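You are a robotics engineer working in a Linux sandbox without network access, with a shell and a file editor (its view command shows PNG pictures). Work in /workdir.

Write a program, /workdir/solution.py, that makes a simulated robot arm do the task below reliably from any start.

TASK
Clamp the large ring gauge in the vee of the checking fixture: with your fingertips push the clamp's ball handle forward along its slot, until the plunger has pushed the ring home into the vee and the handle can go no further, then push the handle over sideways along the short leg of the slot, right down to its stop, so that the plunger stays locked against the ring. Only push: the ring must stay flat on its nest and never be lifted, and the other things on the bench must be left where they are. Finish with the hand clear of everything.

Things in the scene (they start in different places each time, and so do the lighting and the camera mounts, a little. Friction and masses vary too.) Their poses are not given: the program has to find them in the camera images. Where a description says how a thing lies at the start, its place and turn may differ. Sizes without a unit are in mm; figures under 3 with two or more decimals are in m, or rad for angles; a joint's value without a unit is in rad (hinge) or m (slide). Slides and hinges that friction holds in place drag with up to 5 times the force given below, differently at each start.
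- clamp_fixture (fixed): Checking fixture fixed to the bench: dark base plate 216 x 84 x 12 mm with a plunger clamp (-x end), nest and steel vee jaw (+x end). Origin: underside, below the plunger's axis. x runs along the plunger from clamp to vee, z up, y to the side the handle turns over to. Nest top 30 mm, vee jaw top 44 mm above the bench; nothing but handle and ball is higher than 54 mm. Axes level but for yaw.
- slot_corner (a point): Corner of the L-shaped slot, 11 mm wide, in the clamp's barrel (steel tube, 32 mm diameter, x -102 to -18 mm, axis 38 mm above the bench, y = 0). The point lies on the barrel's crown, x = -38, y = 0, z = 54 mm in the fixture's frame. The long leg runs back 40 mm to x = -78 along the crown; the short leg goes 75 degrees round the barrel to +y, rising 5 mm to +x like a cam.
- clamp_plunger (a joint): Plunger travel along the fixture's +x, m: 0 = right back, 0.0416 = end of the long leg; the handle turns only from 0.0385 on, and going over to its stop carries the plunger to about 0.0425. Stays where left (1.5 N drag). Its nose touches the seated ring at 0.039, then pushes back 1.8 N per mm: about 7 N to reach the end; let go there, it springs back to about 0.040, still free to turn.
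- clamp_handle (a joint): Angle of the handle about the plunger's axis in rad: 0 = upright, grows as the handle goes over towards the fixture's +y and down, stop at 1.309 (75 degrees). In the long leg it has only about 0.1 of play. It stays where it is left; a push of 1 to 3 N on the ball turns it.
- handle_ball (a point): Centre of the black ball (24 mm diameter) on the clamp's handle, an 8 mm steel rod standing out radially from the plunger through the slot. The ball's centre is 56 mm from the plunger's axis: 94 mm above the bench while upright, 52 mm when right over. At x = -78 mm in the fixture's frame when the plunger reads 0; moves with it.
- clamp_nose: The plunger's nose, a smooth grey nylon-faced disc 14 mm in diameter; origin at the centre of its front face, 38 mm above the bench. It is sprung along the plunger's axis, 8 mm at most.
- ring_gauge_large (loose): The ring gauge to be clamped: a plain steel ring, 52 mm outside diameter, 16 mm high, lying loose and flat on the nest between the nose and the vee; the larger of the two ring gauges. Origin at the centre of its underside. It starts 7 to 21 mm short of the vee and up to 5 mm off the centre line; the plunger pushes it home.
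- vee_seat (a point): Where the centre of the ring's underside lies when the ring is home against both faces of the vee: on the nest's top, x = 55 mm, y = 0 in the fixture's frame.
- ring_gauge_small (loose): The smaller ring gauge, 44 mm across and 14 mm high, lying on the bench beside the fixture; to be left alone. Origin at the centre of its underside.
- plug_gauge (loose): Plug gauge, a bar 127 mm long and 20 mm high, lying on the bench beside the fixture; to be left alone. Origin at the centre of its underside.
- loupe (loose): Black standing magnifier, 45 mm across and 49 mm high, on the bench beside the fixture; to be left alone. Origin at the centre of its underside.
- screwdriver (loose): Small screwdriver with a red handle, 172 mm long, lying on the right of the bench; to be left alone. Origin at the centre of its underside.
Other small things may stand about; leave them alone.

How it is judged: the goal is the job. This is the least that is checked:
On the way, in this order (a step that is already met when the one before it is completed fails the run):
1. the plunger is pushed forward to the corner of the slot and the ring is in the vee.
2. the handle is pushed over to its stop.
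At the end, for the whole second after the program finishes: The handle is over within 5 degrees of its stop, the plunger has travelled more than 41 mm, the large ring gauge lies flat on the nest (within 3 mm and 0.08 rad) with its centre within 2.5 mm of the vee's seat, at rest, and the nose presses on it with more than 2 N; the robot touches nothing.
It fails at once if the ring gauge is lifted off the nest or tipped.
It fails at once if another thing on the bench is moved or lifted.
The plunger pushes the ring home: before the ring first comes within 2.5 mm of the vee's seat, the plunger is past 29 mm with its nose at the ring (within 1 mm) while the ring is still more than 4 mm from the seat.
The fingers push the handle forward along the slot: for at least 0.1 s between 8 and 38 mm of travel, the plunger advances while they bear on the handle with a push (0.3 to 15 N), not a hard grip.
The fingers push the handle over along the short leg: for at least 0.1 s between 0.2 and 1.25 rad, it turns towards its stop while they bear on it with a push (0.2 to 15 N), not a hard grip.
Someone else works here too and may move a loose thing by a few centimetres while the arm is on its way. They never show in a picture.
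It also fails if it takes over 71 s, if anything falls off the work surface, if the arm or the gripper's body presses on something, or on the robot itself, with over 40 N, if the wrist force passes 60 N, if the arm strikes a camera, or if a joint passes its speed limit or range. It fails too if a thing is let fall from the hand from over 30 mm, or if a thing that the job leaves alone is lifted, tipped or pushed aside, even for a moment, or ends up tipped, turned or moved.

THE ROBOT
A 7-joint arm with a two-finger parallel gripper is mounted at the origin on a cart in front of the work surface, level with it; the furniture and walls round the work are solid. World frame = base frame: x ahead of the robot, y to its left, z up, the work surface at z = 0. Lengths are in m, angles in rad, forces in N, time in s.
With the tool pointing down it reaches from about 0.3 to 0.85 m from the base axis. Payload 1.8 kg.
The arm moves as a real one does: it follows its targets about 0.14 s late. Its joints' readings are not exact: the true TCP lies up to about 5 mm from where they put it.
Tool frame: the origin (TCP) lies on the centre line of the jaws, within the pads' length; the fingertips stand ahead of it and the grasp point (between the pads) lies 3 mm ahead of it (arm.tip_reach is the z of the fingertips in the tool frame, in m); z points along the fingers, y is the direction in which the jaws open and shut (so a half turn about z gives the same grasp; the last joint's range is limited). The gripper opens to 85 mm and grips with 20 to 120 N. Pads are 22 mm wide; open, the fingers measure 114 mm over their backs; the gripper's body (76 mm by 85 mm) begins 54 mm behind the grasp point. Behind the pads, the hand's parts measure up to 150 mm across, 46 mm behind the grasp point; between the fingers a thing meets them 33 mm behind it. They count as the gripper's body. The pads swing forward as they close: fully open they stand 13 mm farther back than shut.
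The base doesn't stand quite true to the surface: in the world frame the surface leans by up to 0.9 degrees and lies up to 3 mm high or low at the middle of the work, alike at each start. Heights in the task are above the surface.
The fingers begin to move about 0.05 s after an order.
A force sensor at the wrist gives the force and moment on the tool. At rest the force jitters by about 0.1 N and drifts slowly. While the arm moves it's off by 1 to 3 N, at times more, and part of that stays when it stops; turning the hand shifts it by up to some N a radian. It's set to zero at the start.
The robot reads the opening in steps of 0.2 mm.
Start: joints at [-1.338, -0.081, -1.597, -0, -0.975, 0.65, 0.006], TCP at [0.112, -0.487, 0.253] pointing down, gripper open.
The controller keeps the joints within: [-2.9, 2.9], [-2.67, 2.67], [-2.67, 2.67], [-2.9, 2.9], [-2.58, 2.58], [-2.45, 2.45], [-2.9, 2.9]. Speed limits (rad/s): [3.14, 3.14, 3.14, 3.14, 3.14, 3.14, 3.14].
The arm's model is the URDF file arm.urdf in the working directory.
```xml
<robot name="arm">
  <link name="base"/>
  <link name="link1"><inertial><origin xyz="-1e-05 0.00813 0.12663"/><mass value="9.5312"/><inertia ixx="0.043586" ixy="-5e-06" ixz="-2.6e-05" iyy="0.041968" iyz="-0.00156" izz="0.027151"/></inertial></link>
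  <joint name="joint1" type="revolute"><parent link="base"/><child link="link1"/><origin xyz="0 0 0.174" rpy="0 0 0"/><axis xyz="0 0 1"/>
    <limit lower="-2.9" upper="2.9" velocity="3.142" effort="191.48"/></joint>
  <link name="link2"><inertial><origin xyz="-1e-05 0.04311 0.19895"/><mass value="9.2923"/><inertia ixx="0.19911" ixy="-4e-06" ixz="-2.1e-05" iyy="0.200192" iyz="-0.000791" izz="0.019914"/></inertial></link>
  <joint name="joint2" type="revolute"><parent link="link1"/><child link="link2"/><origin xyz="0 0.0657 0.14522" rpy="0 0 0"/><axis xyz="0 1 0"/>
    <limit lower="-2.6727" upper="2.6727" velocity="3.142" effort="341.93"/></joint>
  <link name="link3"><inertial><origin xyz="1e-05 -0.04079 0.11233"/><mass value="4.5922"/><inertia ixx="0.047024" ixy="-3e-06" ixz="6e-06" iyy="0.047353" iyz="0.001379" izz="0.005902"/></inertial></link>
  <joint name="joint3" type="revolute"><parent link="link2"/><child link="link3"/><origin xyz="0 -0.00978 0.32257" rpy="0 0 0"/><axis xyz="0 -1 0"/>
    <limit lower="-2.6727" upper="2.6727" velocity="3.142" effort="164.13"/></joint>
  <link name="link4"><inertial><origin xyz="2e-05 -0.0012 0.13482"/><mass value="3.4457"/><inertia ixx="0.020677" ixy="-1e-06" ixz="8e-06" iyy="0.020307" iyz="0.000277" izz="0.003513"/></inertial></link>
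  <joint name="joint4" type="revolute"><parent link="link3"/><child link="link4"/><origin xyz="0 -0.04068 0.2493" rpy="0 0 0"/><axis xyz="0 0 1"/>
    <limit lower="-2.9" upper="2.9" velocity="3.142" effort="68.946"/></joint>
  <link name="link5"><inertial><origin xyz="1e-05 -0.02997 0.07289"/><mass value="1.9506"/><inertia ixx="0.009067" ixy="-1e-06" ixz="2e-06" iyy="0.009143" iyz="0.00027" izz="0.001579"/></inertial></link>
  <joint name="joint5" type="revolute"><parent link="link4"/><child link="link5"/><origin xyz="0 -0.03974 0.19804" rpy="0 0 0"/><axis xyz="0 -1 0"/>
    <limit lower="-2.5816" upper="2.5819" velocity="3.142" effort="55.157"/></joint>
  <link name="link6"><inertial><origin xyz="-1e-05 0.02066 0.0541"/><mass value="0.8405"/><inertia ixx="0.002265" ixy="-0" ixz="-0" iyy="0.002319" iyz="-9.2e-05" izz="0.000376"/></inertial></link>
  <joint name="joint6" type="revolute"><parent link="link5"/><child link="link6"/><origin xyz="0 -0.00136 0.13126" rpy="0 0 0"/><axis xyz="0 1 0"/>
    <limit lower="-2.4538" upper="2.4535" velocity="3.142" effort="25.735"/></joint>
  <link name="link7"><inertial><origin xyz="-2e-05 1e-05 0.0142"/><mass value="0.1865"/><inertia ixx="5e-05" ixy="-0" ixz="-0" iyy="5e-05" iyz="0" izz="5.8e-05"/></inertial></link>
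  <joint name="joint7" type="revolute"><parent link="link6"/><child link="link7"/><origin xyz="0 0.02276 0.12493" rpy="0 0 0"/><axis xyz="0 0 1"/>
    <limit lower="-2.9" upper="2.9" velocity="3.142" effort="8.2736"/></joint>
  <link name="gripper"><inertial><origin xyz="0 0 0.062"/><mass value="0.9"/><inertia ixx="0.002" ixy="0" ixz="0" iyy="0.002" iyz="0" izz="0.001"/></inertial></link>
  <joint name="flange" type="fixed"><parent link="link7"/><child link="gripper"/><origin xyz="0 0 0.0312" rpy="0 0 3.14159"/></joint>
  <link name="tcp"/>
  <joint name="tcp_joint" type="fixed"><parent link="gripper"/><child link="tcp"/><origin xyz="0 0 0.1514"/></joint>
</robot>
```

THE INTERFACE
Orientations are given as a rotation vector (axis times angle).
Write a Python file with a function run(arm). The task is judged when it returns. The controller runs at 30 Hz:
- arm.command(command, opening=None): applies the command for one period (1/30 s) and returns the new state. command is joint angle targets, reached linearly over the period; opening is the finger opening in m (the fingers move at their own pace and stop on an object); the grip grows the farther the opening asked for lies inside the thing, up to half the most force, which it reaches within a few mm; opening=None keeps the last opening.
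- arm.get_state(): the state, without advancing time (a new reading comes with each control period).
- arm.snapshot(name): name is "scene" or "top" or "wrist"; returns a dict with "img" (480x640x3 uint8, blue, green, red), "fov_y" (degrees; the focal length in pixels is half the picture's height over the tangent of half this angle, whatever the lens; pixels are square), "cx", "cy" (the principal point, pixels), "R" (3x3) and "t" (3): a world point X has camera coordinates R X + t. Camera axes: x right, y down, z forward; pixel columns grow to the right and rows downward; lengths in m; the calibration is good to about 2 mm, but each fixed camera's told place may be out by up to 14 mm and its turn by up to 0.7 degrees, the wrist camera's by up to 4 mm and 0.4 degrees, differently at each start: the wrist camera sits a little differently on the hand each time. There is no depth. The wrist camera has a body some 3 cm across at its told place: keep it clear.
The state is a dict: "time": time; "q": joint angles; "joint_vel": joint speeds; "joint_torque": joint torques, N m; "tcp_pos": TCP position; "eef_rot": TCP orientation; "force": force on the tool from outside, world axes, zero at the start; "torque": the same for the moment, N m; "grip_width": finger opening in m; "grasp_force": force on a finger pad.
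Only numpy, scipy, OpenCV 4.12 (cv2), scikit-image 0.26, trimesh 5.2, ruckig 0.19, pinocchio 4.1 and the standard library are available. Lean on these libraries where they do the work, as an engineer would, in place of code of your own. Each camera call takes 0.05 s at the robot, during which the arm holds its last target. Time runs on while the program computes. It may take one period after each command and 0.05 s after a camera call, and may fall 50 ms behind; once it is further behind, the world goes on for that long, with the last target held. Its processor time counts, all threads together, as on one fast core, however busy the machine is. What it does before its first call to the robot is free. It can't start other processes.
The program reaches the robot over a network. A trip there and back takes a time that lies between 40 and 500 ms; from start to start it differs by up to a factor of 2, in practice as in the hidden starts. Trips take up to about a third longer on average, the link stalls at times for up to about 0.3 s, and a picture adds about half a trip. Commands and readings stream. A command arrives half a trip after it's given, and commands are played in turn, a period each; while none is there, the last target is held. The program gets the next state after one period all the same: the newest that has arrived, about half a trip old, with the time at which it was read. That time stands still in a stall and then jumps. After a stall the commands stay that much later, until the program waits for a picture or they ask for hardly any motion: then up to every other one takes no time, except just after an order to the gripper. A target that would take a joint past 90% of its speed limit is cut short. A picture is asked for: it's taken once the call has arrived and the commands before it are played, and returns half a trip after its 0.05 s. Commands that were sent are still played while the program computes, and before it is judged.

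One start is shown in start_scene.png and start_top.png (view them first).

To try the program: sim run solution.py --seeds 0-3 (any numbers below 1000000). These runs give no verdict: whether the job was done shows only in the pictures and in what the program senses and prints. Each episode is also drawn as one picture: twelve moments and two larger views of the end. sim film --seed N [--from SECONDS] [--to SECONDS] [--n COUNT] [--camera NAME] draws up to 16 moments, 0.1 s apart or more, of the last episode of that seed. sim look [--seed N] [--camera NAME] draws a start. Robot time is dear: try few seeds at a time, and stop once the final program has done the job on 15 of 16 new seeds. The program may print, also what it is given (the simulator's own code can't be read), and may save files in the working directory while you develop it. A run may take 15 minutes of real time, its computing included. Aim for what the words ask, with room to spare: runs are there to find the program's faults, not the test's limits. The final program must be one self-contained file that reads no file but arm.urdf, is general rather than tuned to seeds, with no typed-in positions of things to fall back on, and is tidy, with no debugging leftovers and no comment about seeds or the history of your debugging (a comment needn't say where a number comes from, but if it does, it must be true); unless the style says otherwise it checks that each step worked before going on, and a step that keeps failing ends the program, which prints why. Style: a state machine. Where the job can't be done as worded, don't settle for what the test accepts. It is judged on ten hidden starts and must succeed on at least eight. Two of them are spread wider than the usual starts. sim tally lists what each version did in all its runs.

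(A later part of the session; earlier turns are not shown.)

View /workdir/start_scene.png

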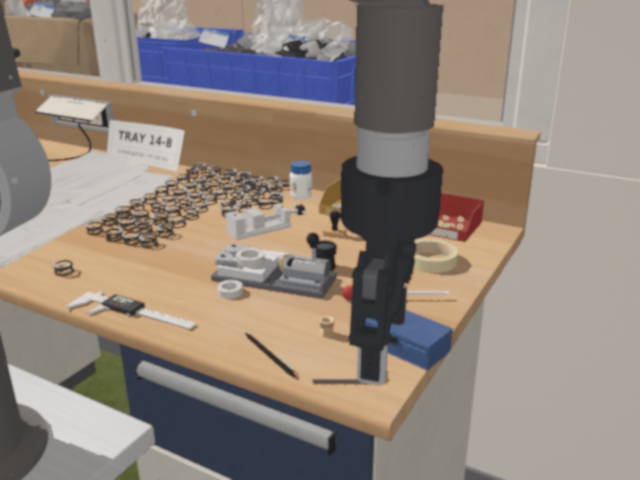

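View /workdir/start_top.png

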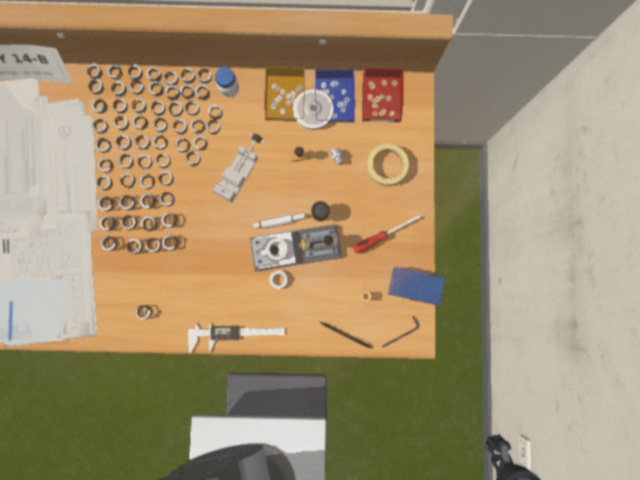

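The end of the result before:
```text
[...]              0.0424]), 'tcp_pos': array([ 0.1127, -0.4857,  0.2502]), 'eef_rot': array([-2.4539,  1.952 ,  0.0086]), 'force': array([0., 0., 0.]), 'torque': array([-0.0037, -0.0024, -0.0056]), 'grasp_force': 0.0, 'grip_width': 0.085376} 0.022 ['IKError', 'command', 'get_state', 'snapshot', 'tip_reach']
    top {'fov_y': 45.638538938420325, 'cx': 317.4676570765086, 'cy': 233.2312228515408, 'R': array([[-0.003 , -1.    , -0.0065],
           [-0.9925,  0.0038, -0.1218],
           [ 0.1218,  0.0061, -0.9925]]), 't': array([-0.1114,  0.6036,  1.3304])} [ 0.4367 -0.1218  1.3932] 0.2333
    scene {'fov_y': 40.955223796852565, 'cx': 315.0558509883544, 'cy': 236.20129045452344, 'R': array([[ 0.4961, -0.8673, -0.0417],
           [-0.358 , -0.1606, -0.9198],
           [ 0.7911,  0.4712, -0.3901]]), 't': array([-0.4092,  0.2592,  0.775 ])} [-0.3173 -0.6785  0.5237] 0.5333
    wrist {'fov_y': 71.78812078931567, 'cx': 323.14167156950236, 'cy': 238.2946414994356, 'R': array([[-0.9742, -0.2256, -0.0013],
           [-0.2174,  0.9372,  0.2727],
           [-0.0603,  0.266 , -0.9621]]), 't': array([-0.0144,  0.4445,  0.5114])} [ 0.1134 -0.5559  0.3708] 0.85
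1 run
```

```bash
cd /workdir; cat > t1.py <<'E'
import numpy as np, cv2, pickle, time
def project(p,X):
    c=np.asarray(X)@p['R'].T+p['t']; f=240/np.tan(np.radians(p['fov_y'])/2)
    return c[...,:2]/c[...,2:]*f+[p['cx'],p['cy']]
def coarse(p):
    cell=0.003
    xs=np.arange(0.25,0.95,cell); ys=np.arange(-0.5,0.4,cell)
    X=np.stack([*np.meshgrid(xs,ys),np.full((len(ys),len(xs)),0.02)],-1)
    uv=project(p,X).astype(np.float32)
    plan=cv2.remap(p['img'],uv[...,0],uv[...,1],cv2.INTER_LINEAR).astype(np.float32)
    val=plan.max(2); chroma=val-plan.min(2)
    grey=np.clip((60-chroma)/30,0,1)
    wood=np.clip((plan[...,2]-plan[...,0]-30)/30,0,1)
    light=grey*np.clip((val-140)/50,0,1); dark=grey-light
    g=np.arange(-45,46)*cell; gx,gy=np.meshgrid(g,g)
    res=[]
    for yaw in np.radians(np.arange(0,360,4)):
        u=gx*np.cos(yaw)+gy*np.sin(yaw); v=-gx*np.sin(yaw)+gy*np.cos(yaw)
        plate=(abs(u)<0.108)&(abs(v)<0.042); rim=(abs(u)<0.120)&(abs(v)<0.054)&~plate
        sc=0
        for im,k in((dark,plate&(u<0.01)),(light,plate&(u>0.02)),(wood,rim)):
            sc=sc+cv2.filter2D(im,-1,(k/k.sum()).astype(np.float32))/3
        _,m,_,(i,j)=cv2.minMaxLoc(sc); res.append((m,xs[i],ys[j],yaw))
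    return max(res)
if __name__=='__main__':
    p=pickle.load(open('d/probe.pkl','rb'))['top']
    t=time.process_time();print(coarse(p),time.process_time()-t)
    for i in range(1,9):
        p['img']=cv2.imread(f'pics/look_{i}.png'); r=coarse(p); print(np.round(r,3),np.degrees(r[3]))
E
python t1.py
```

```text
(0.8888752460479736, np.float64(0.5110000000000002), np.float64(-0.06499999999999961), np.float64(1.0471975511965976)) 0.7745769619999999
[ 0.889  0.511 -0.065  1.047] 59.99999999999999
[8.930e-01 5.590e-01 1.000e-03 2.025e+00] 116.00000000000001
[ 0.886  0.52  -0.044  1.187] 68.0
[ 0.883  0.58  -0.095  1.676] 96.00000000000001
[0.874 0.496 0.016 1.187] 68.0
[ 0.865  0.511 -0.056  1.396] 80.0
[ 0.865  0.556 -0.008  1.396] 80.0
[0.912 0.502 0.076 1.326] 76.0
```

```bash
cd /workdir; cat > probe2.py <<'E'
import numpy as np, pickle, cv2, pinocchio as pin
from scipy.spatial.transform import Rotation as Rot
E
sed -n '2,/return max(res)/p' t1.py >> probe2.py; cat >> probe2.py <<'E'
M=pin.buildModelFromUrdf('arm.urdf'); D=M.createData(); F=M.getFrameId('tcp')
def fk(q):
    pin.framesForwardKinematics(M,D,q); return D.oMf[F].translation.copy(),D.oMf[F].rotation.copy()
def ik(q,p,R):
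    q=q.copy()
    for _ in range(30):
        p0,R0=fk(q); e=np.r_[p-p0,pin.log3(R@R0.T)]
        if np.abs(e).max()<1e-6:break
        J=pin.computeFrameJacobian(M,D,q,F,pin.LOCAL_WORLD_ALIGNED)
        q+=J.T@np.linalg.solve(J@J.T+1e-5*np.eye(6),e)
    return q
def run(arm):
    np.set_printoptions(precision=4,suppress=True)
    top=arm.snapshot('top'); _,x,y,yaw=coarse(top)
    S={'q':arm.get_state()['q'].copy()}; log=[]; pics=[]
    def move(p,R,T,op=0.0):
        p0,R0=fk(S['q']); w=pin.log3(R@R0.T); n=int(T*30)
        for i in range(1,n+1):
            s=i/n; s=s**3*(10-15*s+6*s*s)
            S['q']=ik(S['q'],p0+s*(p-p0),pin.exp3(s*w)@R0); log.append((S['q'],arm.command(S['q'],op)))
    def Rz(a): return Rot.from_euler('z',a).as_matrix()
    def down(a): return Rz(a)@np.diag([1,-1,-1.])
    def shot():
        for i in range(15): log.append((S['q'],arm.command(S['q'])))
        p=arm.snapshot('wrist'); s=arm.command(S['q']); pics.append((p,s,S['q'])); print(s['time'],S['q'],s['tcp_pos']-fk(S['q'])[0],s['force'],s['grip_width'])
    o=np.array([x,y,0])
    move(np.array([0.42,-0.3,0.30]),down(0),2.5)
    move(o+Rz(yaw)@[-0.04,0,0.22],down(yaw),2.5); shot()
    move(o+Rz(yaw)@[-0.05,0,0.15],down(yaw),1.2); shot()
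    move(o+Rz(yaw)@[-0.11,0,0.14],down(yaw),1.2); shot()
    move(o+Rz(yaw)@[-0.02,0.03,0.16],down(yaw-np.pi/2),2); shot()
    move(o+Rz(yaw)@[0.02,0,0.16],down(yaw-np.pi*.99),2); shot()
    pickle.dump(dict(top=top,pics=pics,log=log,c=(x,y,yaw),scene=arm.snapshot('scene')),open('d/p2_%d.pkl'%round(np.degrees(yaw)),'wb'))
E
sim run probe2.py --seeds 0; ls d pics
```

```text
seed 0: ran (18.48 s, 0.85 s of it while the program computed)
  peaks (forces smoothed over 0.04 s; joint_speed as a share of its limit): {'wrist_N': 0.64, 'joint_speed': 0.52}
  printed:
    6.9417 [-0.194  -0.0644 -1.6475 -0.     -0.9553  0.6032 -1.2412] [-0. -0.  0.] [ -6.4346 -10.024   -0.1432] 0.0
    8.9917 [-0.213  -0.0248 -1.7518 -0.     -0.9052  0.5095 -1.2602] [ 0.0001 -0.      0.0001] [ -6.3776 -10.2778   0.2486] 0.0
    11.0583 [-0.3316 -0.0568 -1.8019 -0.     -0.9124  0.4841 -1.3788] [0. 0. 0.] [ -6.2913 -10.1496  -0.0696] 0.0
    13.9167 [-0.1343 -0.085  -1.7865  0.     -0.9341  0.5061  0.3893] [-0.      0.      0.0001] [-5.2669 -1.0507 -0.167 ] 0.0
    16.7833 [-0.0853  0.0373 -1.6722  0.     -0.8867  0.5454  1.9776] [-0.0001 -0.     -0.0001] [ 3.7511 -2.2713 -0.114 ] 0.0
seed 0 drawn, picture: /workdir/pics/film_2_0.png
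1 run
d:
p2_60.pkl
probe.pkl

pics:
film_2_0.png
look_1.png
look_10.png
look_2.png
look_3.png
look_4.png
look_5.png
look_6.png
look_7.png
look_8.png
look_9.png
```

```bash
cd /workdir; python -c "
import cv2,numpy as np,pickle
d=pickle.load(open('d/p2_60.pkl','rb'))
I=[p[0]['img'] for p in d['pics']]+[d['scene']['img']]
cv2.imwrite('m.png',np.vstack([np.hstack(I[i*2:i*2+2]) for i in range(3)]))
cv2.imwrite('m2.png',cv2.resize(I[1],None,fx=2.5,fy=2.5,interpolation=cv2.INTER_CUBIC))
from probe2 import *
np.set_printoptions(precision=4,suppress=True)
for p,s,q in d['pics']:
  P,R=fk(s['q']); print(R.T@(-p['R'].T@p['t']-P), (p['R']@R).ravel(), P-s['tcp_pos'])
"
```

View /workdir/m.png

View /workdir/m2.png

```text
[ 0.0675  0.0149 -0.121 ] [ 0.0006  1.     -0.0001 -0.9642  0.0005 -0.2651 -0.2651  0.0002  0.9642] [ 0.  0. -0.]
[ 0.0675  0.0149 -0.1212] [ 0.0007  1.     -0.0002 -0.9642  0.0006 -0.265  -0.265   0.0004  0.9642] [0. 0. 0.]
[ 0.0676  0.0149 -0.121 ] [ 0.0008  1.     -0.0001 -0.9642  0.0008 -0.2651 -0.2651  0.0003  0.9642] [ 0.  0. -0.]
[ 0.0675  0.015  -0.1209] [ 0.0005  1.     -0.0001 -0.9642  0.0005 -0.2652 -0.2652  0.0002  0.9642] [0. 0. 0.]
[ 0.0675  0.015  -0.1211] [ 0.0006  1.     -0.0001 -0.9642  0.0006 -0.2651 -0.2651  0.0003  0.9642] [ 0.  0. -0.]
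```

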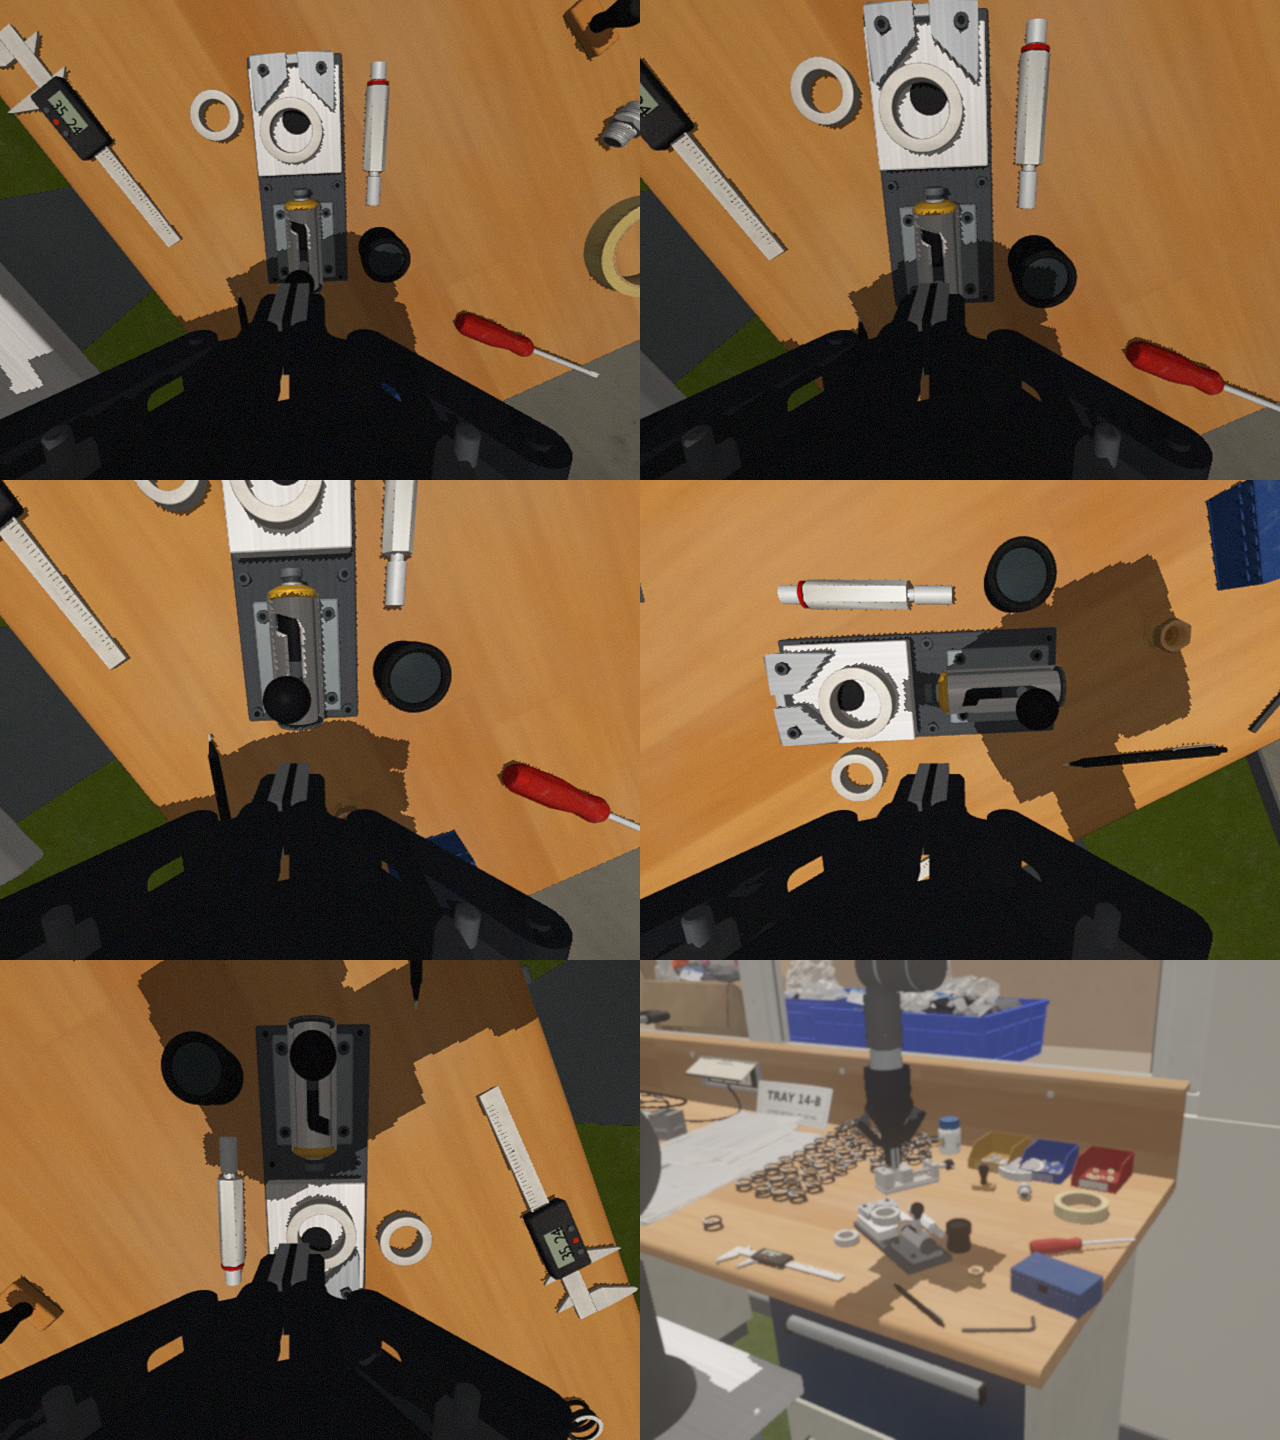

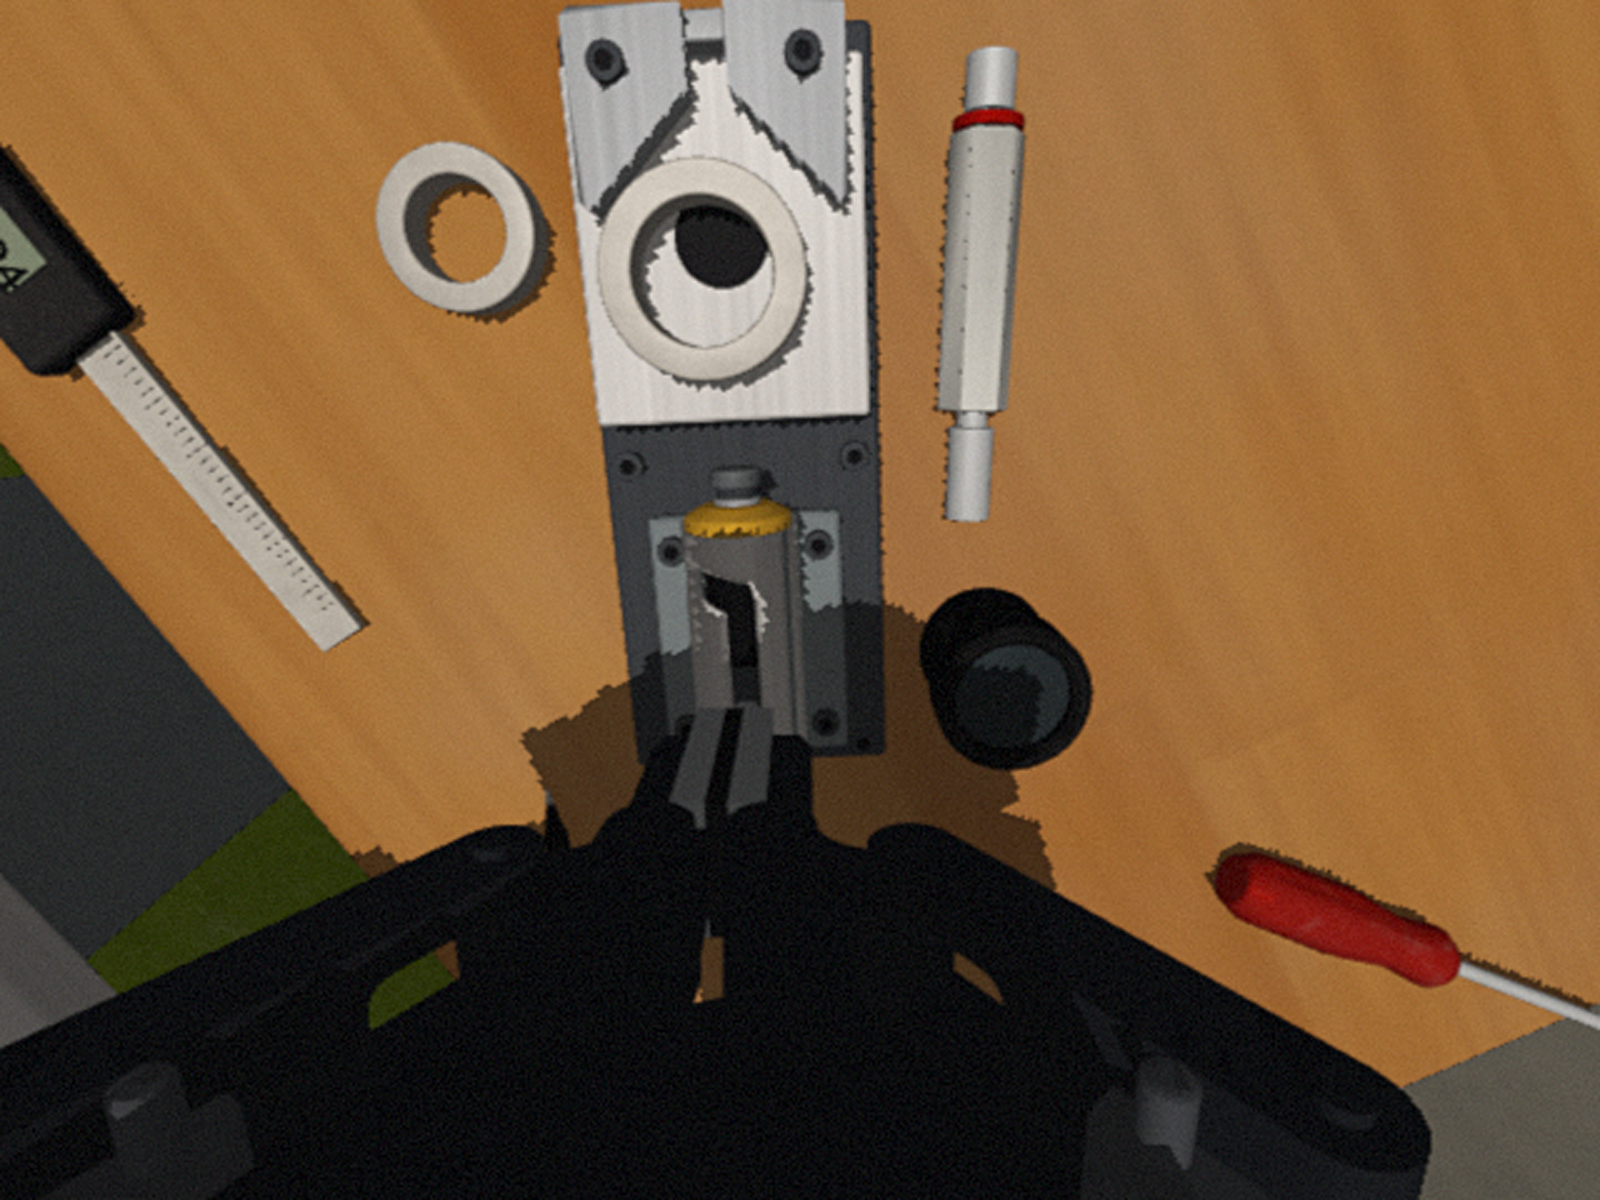

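```bash
cd /workdir; python -c "
import cv2,numpy as np,pickle
d=pickle.load(open('d/p2_60.pkl','rb'))
I=[p[0]['img'] for p in d['pics']]
g=lambda a:(255*(a/255.)**0.55).astype(np.uint8)
a=cv2.resize(g(I[3][120:340,110:450]),None,fx=4,fy=4,interpolation=cv2.INTER_CUBIC)
b=cv2.resize(g(I[4][40:200,130:470]),None,fx=4,fy=4,interpolation=cv2.INTER_CUBIC)
cv2.imwrite('m.png',np.vstack([a,b]))
print(I[3][140:160,260]);print(I[3][245:262,390]); print(I[4][95,280:345].mean(1).round())
"
```

View /workdir/m.png

```text
[[ 81 138 191]
 [ 81 137 195]
 [ 82 137 194]
 [ 82 138 192]
 [ 78 136 195]
 [ 72 132 185]
 [ 85 139 194]
 [ 75 138 192]
 [ 76 140 195]
 [ 84 141 197]
 [ 86 141 196]
 [ 83 138 196]
 [ 76 132 189]
 [ 52  86 128]
 [ 38  40  50]
 [ 64  57  53]
 [ 65  61  57]
 [ 37  31  29]
 [ 21  16  15]
 [ 51  56  58]]
[[ 13  17   6]
 [  5  13   6]
 [ 12   9   7]
 [  0   0   0]
 [ 18  18  16]
 [ 30  31  30]
 [ 38  49  63]
 [ 39  70  98]
 [ 34  64  93]
 [ 39  65  94]
 [ 45  70  99]
 [ 34  66  97]
 [ 35  65  93]
 [ 41  65  95]
 [ 37  62  96]
 [ 38  68  97]
 [ 40  68 100]]
[36. 30. 39. 45. 45. 46. 60. 61. 75. 62. 10.  2.  5.  8.  5.  3.  5.  9.
  1.  9. 10.  0.  9. 16.  7. 10. 10.  5.  6.  7.  4. 10. 13. 16. 18.  1.
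 14.  4. 11.  8. 14.  7.  9.  9. 13.  0.  5. 15. 10. 11.  9. 15. 12.  1.
  0.  2. 38. 60. 56. 58. 57. 58. 56. 49. 56.]
```

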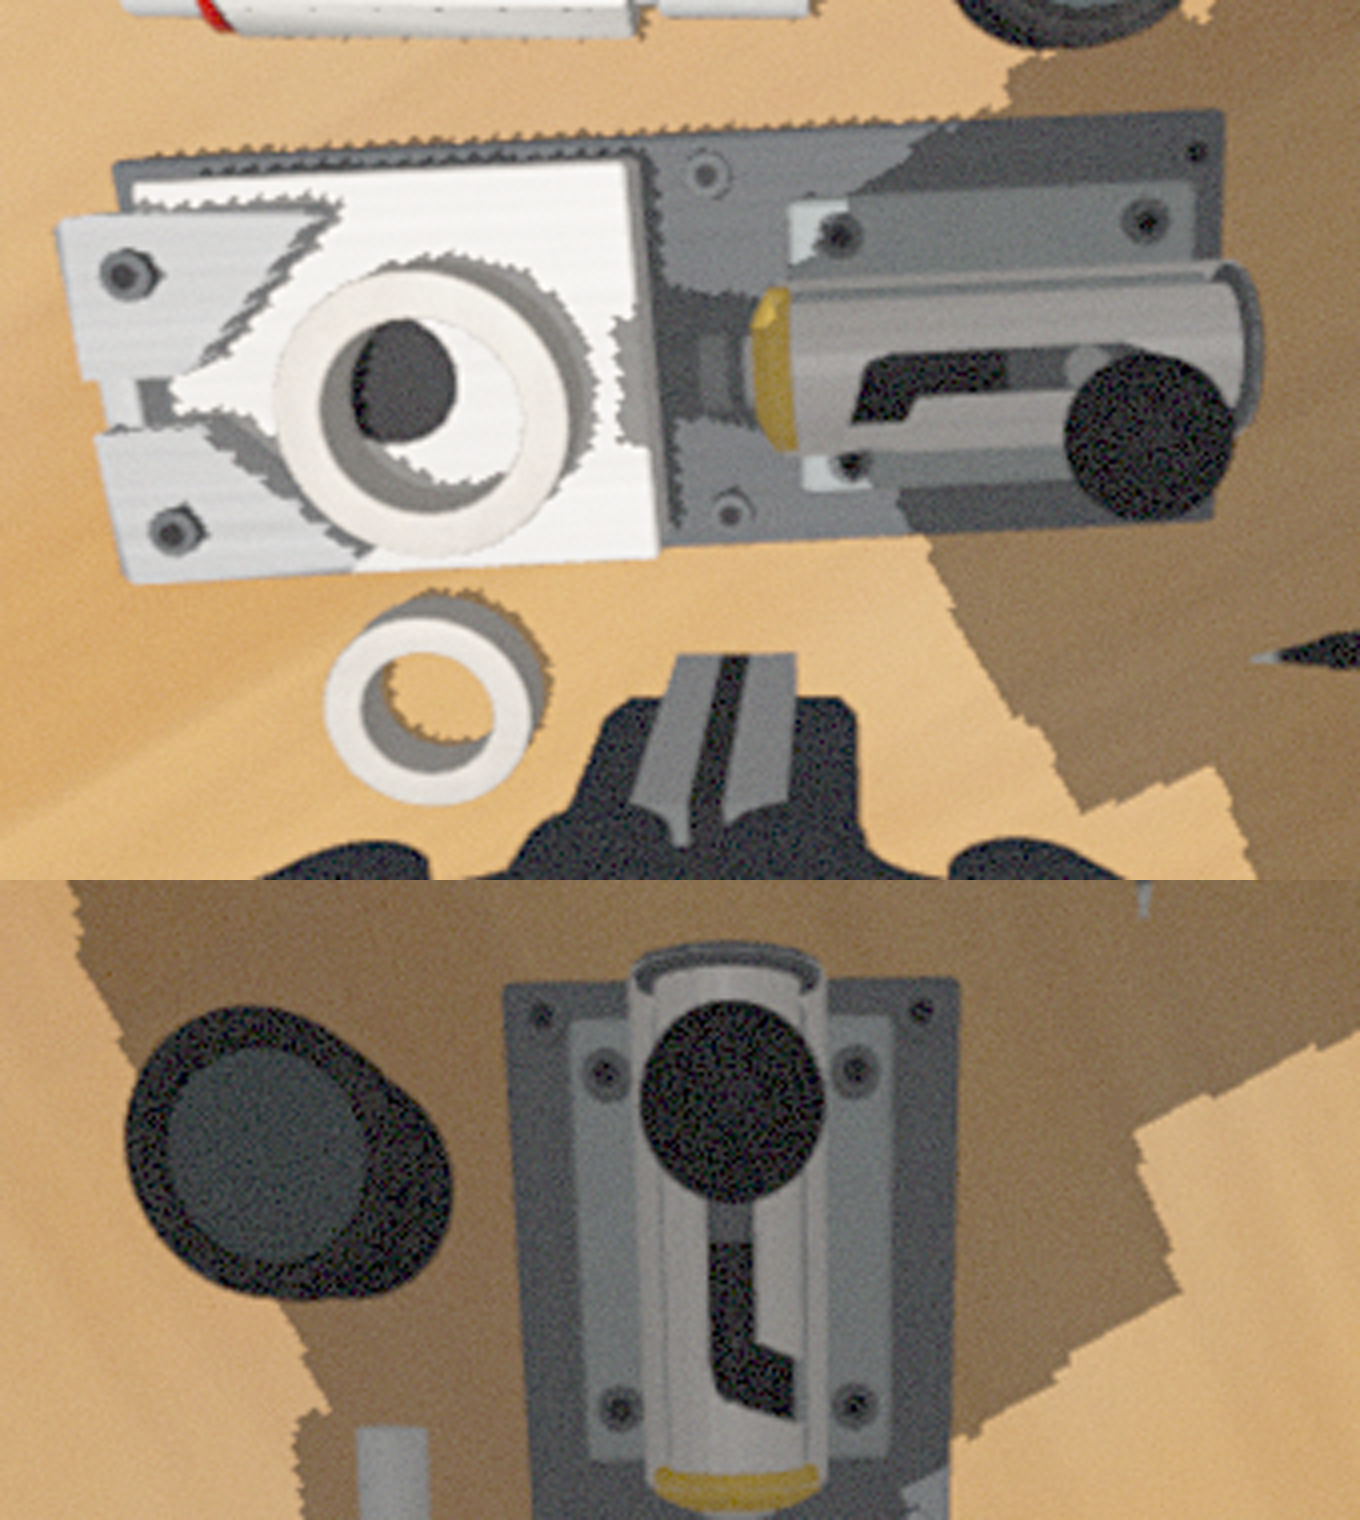

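```bash
cd /workdir; cat > part1.py <<'E'
"""Clamp the large ring gauge in the vee of the checking fixture.

The top camera finds the fixture roughly; the wrist camera then measures it from
several sides.  The shut fingertips push the ball handle along the slot and then
over, each time until they feel the stop, and a picture checks each push.
"""
from dataclasses import dataclass
from enum import Enum, auto

import cv2
import numpy as np
import pinocchio as pin
from scipy.ndimage import gaussian_filter1d, map_coordinates
from scipy.optimize import least_squares

# The fixture, in its own frame (m, rad).
PLATE_HALF_LENGTH, PLATE_HALF_WIDTH, PLATE_TOP = 0.108, 0.042, 0.012
NEST_FROM_X = 0.015
AXIS_Z = 0.038
BALL_BACK_X, HANDLE_LENGTH, BALL_RADIUS = -0.078, 0.056, 0.012
TRAVEL_FREE_TO_TURN, TRAVEL_END, TRAVEL_LOCKED = 0.0385, 0.0416, 0.0425
HANDLE_STOP = 1.309
SEAT = np.array([0.055, 0.0])
RING_RADIUS, RING_BORE_RADIUS, RING_TOP = 0.026, 0.018, 0.046

X_AXIS, Y_AXIS, Z_AXIS = np.eye(3)


class StepFailed(Exception):
    """A step did not do what it should; the message says why."""


def about_z(angle):
    return pin.exp3(angle * Z_AXIS)


def transform(pose, points):
    return np.asarray(points) @ pose.rotation.T + pose.translation


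def ball_centre(travel, angle):
    """The ball's centre in the fixture's frame; takes arrays too."""
    return np.stack(np.broadcast_arrays(BALL_BACK_X + travel, HANDLE_LENGTH * np.sin(angle),
                                        AXIS_Z + HANDLE_LENGTH * np.cos(angle)), axis=-1)


# ---------------------------------------------------------------- vision

class View:
    """A picture and its camera.  Rows from `hidden_from` down may show the fingers."""

    def __init__(self, snapshot, fingertip=None):
        self.image = snapshot["img"].astype(np.float32)
        self.focal = len(self.image) / 2 / np.tan(np.radians(snapshot["fov_y"]) / 2)
        self.centre = np.array([snapshot["cx"], snapshot["cy"]])
        self.from_world = pin.SE3(np.array(snapshot["R"]), np.array(snapshot["t"]))
        self.hidden_from = len(self.image) - 1
        if fingertip is not None:
            self.hidden_from = self.pixels(self.from_world, fingertip)[1] - 10
        self.warmth = self.image[..., 2] - self.image[..., 0]
        self.shade = np.log(cv2.GaussianBlur(self.image.mean(axis=2), (0, 0), 0.7) + 12)

    def pixels(self, to_camera, points):
        seen = transform(to_camera, points)
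        return seen[..., :2] / seen[..., 2:] * self.focal + self.centre

    def shows(self, pixels):
        u, v = pixels[..., 0], pixels[..., 1]
        return (u >= 0) & (u <= self.image.shape[1] - 1) & (v >= 0) & (v <= self.hidden_from)


def sample(channel, pixels):
    return map_coordinates(channel, [pixels[..., 1], pixels[..., 0]], order=1, mode="nearest")


def match_fixture(view, centre, half_size, yaws):
    """Best rough pose of the fixture and its score (0 to 1), from a plan view of the bench.

    The pattern is a grey rectangle, dark at the clamp and light at the nest, on wood.
    """
    cell, reach = 0.003, 44
    steps = np.arange(-half_size, half_size, cell)
    ground = np.dstack([*np.meshgrid(centre[0] + steps, centre[1] + steps),
                        np.full((len(steps),) * 2, 1.5 * PLATE_TOP)])
    pixels = view.pixels(view.from_world, ground).astype(np.float32)
    plan = cv2.remap(view.image, pixels, None, cv2.INTER_LINEAR)
    shown = view.shows(pixels)
    value = plan.max(axis=2)
    wood = np.clip(((plan[..., 2] - plan[..., 0]) / (value + 10) - 0.15) / 0.15, 0, 1) * shown
    grey = np.clip((0.35 - np.ptp(plan, axis=2) / (value + 30)) / 0.15, 0, 1) * shown
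    light = grey * np.clip((value - 90) / 70, 0, 1)
    dark = grey - light

    dx, dy = np.meshgrid(*[np.arange(-reach, reach + 1) * cell] * 2)
    best = (-1.0, None)
    for yaw in yaws:
        along, across = dx * np.cos(yaw) + dy * np.sin(yaw), dy * np.cos(yaw) - dx * np.sin(yaw)
        outside = np.maximum(abs(along) - PLATE_HALF_LENGTH, abs(across) - PLATE_HALF_WIDTH)
        parts = ((dark, (outside < 0) & (along < NEST_FROM_X)),
                 (light, (outside < 0) & (along > NEST_FROM_X)),
                 (wood, (outside > 0) & (outside < 0.012)))
        scores = sum(cv2.filter2D(layer, -1, (mask / mask.sum()).astype(np.float32),
                                  borderType=cv2.BORDER_CONSTANT) for layer, mask in parts) / len(parts)
        _, score, _, (column, row) = cv2.minMaxLoc(scores)
        if score > best[0]:
            best = (score, pin.SE3(about_z(yaw), ground[row, column] * [1, 1, 0]))
    return best


def find_edges(view, channel, pixels, outward, reach, least_rise):
    """Steepest rise of `channel` within `reach` pixels of each pixel, and whether it is real."""
    step = 0.25
    offsets = np.arange(-reach, reach + step, step)
    profiles = sample(channel, pixels[:, None] + offsets[:, None] * outward[:, None])
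    rise = gaussian_filter1d(profiles, 0.8 / step, axis=1, order=1, mode="nearest") / step
    peak = rise.argmax(axis=1)
    edges = pixels + offsets[peak, None] * outward
    return edges, (rise.max(axis=1) > least_rise) & (peak > 0) & (peak < len(offsets) - 1) & view.shows(edges)


def unit(vectors):
    return vectors / np.linalg.norm(vectors, axis=-1, keepdims=True)


def plate_outline(eye):
    """Points of the plate's outline at the clamp end as seen from `eye`, and outward normals."""
    points, normals = [], []
    for side in (-1, 1):
        for x in np.linspace(0.004 - PLATE_HALF_LENGTH, 0.0, 22):
            points.append([x, side * PLATE_HALF_WIDTH, 0.0])
            normals.append(side * Y_AXIS)
        for y in np.linspace(0.022, PLATE_HALF_WIDTH - 0.003, 8):
            points.append([-PLATE_HALF_LENGTH, side * y, 0.0])
            normals.append(-X_AXIS)
    points, normals = np.array(points), np.array(normals)
    points[np.sum((eye - points) * normals, axis=1) < 0, 2] = PLATE_TOP
    return points, normals


def ball_outline(eye, centre, radius=BALL_RADIUS, count=32):
    """Points round the ball (or several balls) as seen from `eye`."""
    sight = unit(centre - eye)
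    first = unit(np.cross(sight, X_AXIS))[..., None, :]
    second = np.cross(sight[..., None, :], first)
    turn = np.linspace(0, 2 * np.pi, count, endpoint=False)[:, None]
    return centre[..., None, :] + radius * (np.cos(turn) * first + np.sin(turn) * second)


def best_on_grid(score, first, second):
    """The pair of values for which `score` is highest, and that score."""
    grid = np.meshgrid(first, second)
    scores = score(*grid)
    index = np.unravel_index(scores.argmax(), scores.shape)
    return np.array([grid[0][index], grid[1][index]]), scores[index]


def find_handle(view, to_camera):
    """Plunger travel and handle angle at which the black ball best fits the picture."""
    eye = to_camera.inverse().translation

    def contrast(margin):
        def score(travel, angle):
            centre = ball_centre(travel, angle)
            core, inside, outside = (sample(view.shade, view.pixels(to_camera, ball_outline(eye, centre, radius)))
                                     for radius in (BALL_RADIUS / 2, BALL_RADIUS - margin, BALL_RADIUS + margin))
            return np.minimum(outside - np.maximum(inside, core), 0.8).mean(axis=-1)
        return score

    rough, _ = best_on_grid(contrast(0.002), np.arange(-0.01, 0.052, 0.002), np.arange(-0.25, 1.5, 0.035))
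    fine = np.linspace(-1, 1, 17)
    found, score = best_on_grid(contrast(0.0007), rough[0] + 0.0025 * fine, rough[1] + 0.08 * fine)
    if score < 0.2:
        raise StepFailed("the handle's ball is not to be seen")
    return found


def find_ring(view, to_camera):
    """Centre (x, y) of the large ring on the nest, from the two rims of its top face."""
    turn = np.linspace(0, 2 * np.pi, 48, endpoint=False)
    circle = np.stack([np.cos(turn), np.sin(turn), 0 * turn], axis=1)

    def rims(margin):
        def score(x, y):
            centre = np.stack([x, y, np.full_like(x, RING_TOP)], axis=-1)[..., None, :]

            def shade(radius):
                return sample(view.shade, view.pixels(to_camera, centre + radius * circle))

            steps = [abs(shade(radius + margin) - shade(radius - margin))
                     for radius in (RING_RADIUS, RING_BORE_RADIUS)]
            face = [shade(radius) for radius in (RING_RADIUS - 2 * margin, RING_BORE_RADIUS + 2 * margin)]
            return (sum(np.minimum(step, 0.3) for step in steps) / 2
                    - np.minimum(abs(face[0] - face[1]), 0.3)).mean(axis=-1)
        return score

    rough, _ = best_on_grid(rims(0.001), np.arange(0.015, 0.066, 0.0015), np.arange(-0.021, 0.022, 0.0015))
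    fine = np.linspace(-0.002, 0.002, 17)
    found, score = best_on_grid(rims(0.0007), rough[0] + fine, rough[1] + fine)
    if score < 0.04:
        raise StepFailed("the large ring is not to be seen on the nest")
    return found


@dataclass
class Survey:
    """The fixture's pose, and the correction to the wrist camera's told pose."""
    fixture: pin.SE3
    mount: pin.SE3

    def to_camera(self, view):
        return self.mount * view.from_world * self.fixture


def fit_survey(views, rough):
    """Fit the fixture and the camera's mount to the plate's and the ball's outlines.

    The views differ by turns about the upright hand's axis, which bring out all of the
    mount's error but the part along that axis; that part is left at zero.
    """
    level = np.stack([X_AXIS, unit(np.cross(views[0].from_world.rotation @ Z_AXIS, X_AXIS))])
    spread = np.r_[[0.03, 0.03, 0.008], [0.012, 0.012, 0.1], [0.003] * 2, [0.004] * 3, 0.05, 1.0]

    def unpack(scaled):
        p = scaled * spread
        return (Survey(rough * pin.SE3(pin.exp3(p[3:6]), p[:3]), pin.SE3(pin.exp3(p[8:11]), p[6:8] @ level)),
                ball_centre(*p[11:]))

    def measure(view, to_camera, reach, with_ball):
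        eye = to_camera.inverse().translation
        points, normals = plate_outline(eye)
        pixels = view.pixels(to_camera, points)
        along = view.pixels(to_camera, points + 0.001 * np.cross(normals, Z_AXIS)) - pixels
        outward = unit(along[:, ::-1] * [1, -1])
        outward *= np.sign(np.sum(outward * (view.pixels(to_camera, points + 0.001 * normals) - pixels),
                                  axis=1, keepdims=True))
        edges, good = find_edges(view, np.clip(view.warmth, 0, 55), pixels, outward, reach, 6.0)
        rim = np.empty((0, 2))
        if with_ball:
            centre = ball_centre(*find_handle(view, to_camera))
            pixels = view.pixels(to_camera, ball_outline(eye, centre))
            rim, seen = find_edges(view, view.shade, pixels, unit(pixels - pixels.mean(axis=0)), 3, 0.1)
            rim = rim[seen]
        rays = unit(np.c_[(rim - view.centre) / view.focal, np.ones(len(rim))])
        return points[good], edges[good], outward[good], rays

    def misfits(scaled, measured):
        survey, ball = unpack(scaled)
        pixels = []
        for view, (points, edges, outward, rays) in zip(views, measured):
            to_camera = survey.to_camera(view)
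            pixels.append(np.sum((view.pixels(to_camera, points) - edges) * outward, axis=1))
            centre = transform(to_camera, ball)
            miss = np.linalg.norm(np.cross(rays, centre), axis=1) - BALL_RADIUS
            pixels.append(miss * view.focal / centre[2])
        return np.concatenate(pixels)

    def cost(scaled, measured, tolerance):
        misfit = misfits(scaled, measured)
        return np.r_[np.sign(misfit) * tolerance * np.sqrt(np.log1p((misfit / tolerance) ** 2)), scaled]

    scaled = np.zeros(len(spread))
    for reach, tolerance, with_ball in ((16, 4.0, False), (8, 1.5, False), (4, 1.0, True)):
        survey, _ = unpack(scaled)
        if with_ball:
            scaled[11:] = find_handle(views[-1], survey.to_camera(views[-1])) / spread[11:]
        measured = [measure(view, survey.to_camera(view), reach, with_ball) for view in views]
        scaled = least_squares(cost, scaled, args=(measured, tolerance), ftol=1e-4, max_nfev=20).x
    fitting = np.sum(abs(misfits(scaled, measured)) < 1.5) / len(views)
    DBG.update(p=scaled*spread, fitting=fitting, mis=misfits(scaled, measured), measured=measured)
    if fitting < 45:
        raise StepFailed("the wrist pictures do not fit the fixture's shape")
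    return unpack(scaled)[0]
DBG={}
E
cat > t2.py <<'E'
from part1 import *
import pickle,time
from probe2 import fk
np.set_printoptions(precision=2,suppress=True,linewidth=200)
d=pickle.load(open('d/p2_60.pkl','rb'))
V=[]
for p,s,q in d['pics']:
    P,R=fk(q); V.append(View(p,P+R@[0.011,0,0.022]))
t=time.process_time()
sc,r=match_fixture(View(d['top']),[0.55,-0.05],0.36,np.radians(np.arange(0,360,5))); print(sc,r.translation*1e3,time.process_time()-t)
for i in range(1,9):
    p=dict(d['top'],img=cv2.imread(f'pics/look_{i}.png'));a,b=match_fixture(View(p),[0.55,-0.05],0.36,np.radians(np.arange(0,360,5)));print(a,b.translation*1e3,np.degrees(pin.log3(b.rotation)[2]))
sc,r=match_fixture(V[3],r.translation,0.18,np.radians(np.arange(50,71,2))); print(sc,r.translation*1e3,np.degrees(pin.log3(r.rotation)))
for idx in ([3,2],[3,4],[4,2],[3,4,2]):
    t=time.process_time();S=fit_survey([V[i] for i in idx],r)
    print(idx,S.fixture.translation*1e3,np.degrees(pin.log3(S.fixture.rotation)),DBG['p'][6:]*1e3,DBG['fitting'],np.median(abs(DBG['mis'])),'ball',transform(S.fixture,ball_centre(*DBG['p'][11:]))*1e3,time.process_time()-t)
out=[]
for v in V:
    T=S.to_camera(v); im=v.image.astype(np.uint8); im=cv2.resize((255*(im/255.)**.6).astype(np.uint8),None,fx=3,fy=3,interpolation=cv2.INTER_CUBIC)
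    eye=T.inverse().translation; pts=[plate_outline(eye)[0]]
    try: h=find_handle(v,T); print('h',h*1e3); pts.append(ball_outline(eye,ball_centre(*h)))
    except StepFailed as e: print(e)
    try:
        g=find_ring(v,T); print('ring',g*1e3); a=np.linspace(0,6.28,30)
        for R_ in (RING_RADIUS,RING_BORE_RADIUS): pts.append(np.c_[g[0]+R_*np.cos(a),g[1]+R_*np.sin(a),0*a+RING_TOP])
    except StepFailed as e: print(e)
    pts.append([[.055,0,.03],[.108,.042,.012],[.108,-.042,.012],[-.038,0,.054],[.015,0,.03]])
    for u in v.pixels(T,np.vstack(pts)): cv2.circle(im,tuple(np.round(u*3+1).astype(int)),2,(0,255,0),-1)
    out.append(im)
cv2.imwrite('m.png',np.vstack([out[3][350:950,330:1400],np.hstack([out[4][100:900,700:1235],out[0][100:900,650:1185]])]))
E
python t2.py
```

View /workdir/m.png

```text
0.7830426692962646 [508. -65.   0.] 0.6531320760000001
0.7832865118980408 [508. -65.   0.] 60.00000000000001
0.8012540340423584 [559.   1.   0.] 115.0
0.8000800013542175 [523. -44.   0.] 70.00000000000001
0.8006157279014587 [580. -95.   0.] 95.0
0.7477267384529114 [493.  16.   0.] 65.0
0.7648616433143616 [511. -56.   0.] 80.00000000000001
0.746286928653717 [556.  -8.   0.] 80.00000000000001
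0.8390938639640808 [502.  76.   0.] 75.0
0.7705264091491699 [499. -68.   0.] [ 0.  0. 64.]
[3, 2] [504.98 -61.49   1.91] [ 0.12 -0.03 62.64] [ 2.35 -2.84  2.39 -3.34 -0.83  2.6  38.11] 89.5 0.19407327762829382 ball [ 468.49 -127.65   95.76] 0.0786630869999998
[3, 4] [505.01 -61.89   2.12] [ 0.23 -0.07 62.52] [ 1.4  -2.64  1.41 -1.13 -0.44  2.67 41.56] 89.5 0.24180521804476246 ball [ 468.28 -128.01   95.85] 0.07696486299999972
[4, 2] [505.12 -61.83   1.97] [ 0.21 -0.26 62.54] [ 1.94 -2.52  1.73 -2.67 -0.76  2.99 34.29] 92.0 0.1745439085465756 ball [ 468.66 -128.     95.52] 0.07592326900000046
[3, 4, 2] [505.   -61.71   2.3 ] [ 0.33 -0.04 62.73] [ 2.02 -2.51  1.18 -3.59  2.02  2.78 41.52] 90.33333333333333 0.20925357493960461 ball [ 468.68 -127.97   96.  ] 0.10628803699999967
h [ 2.44 40.  ]
ring [44.25  5.  ]
the handle's ball is not to be seen
ring [44.5   4.75]
h [ 2.62 40.  ]
ring [45.    4.25]
h [ 2.62 50.  ]
ring [44.75  4.75]
h [ 2.75 40.  ]
ring [44.25  4.75]
```

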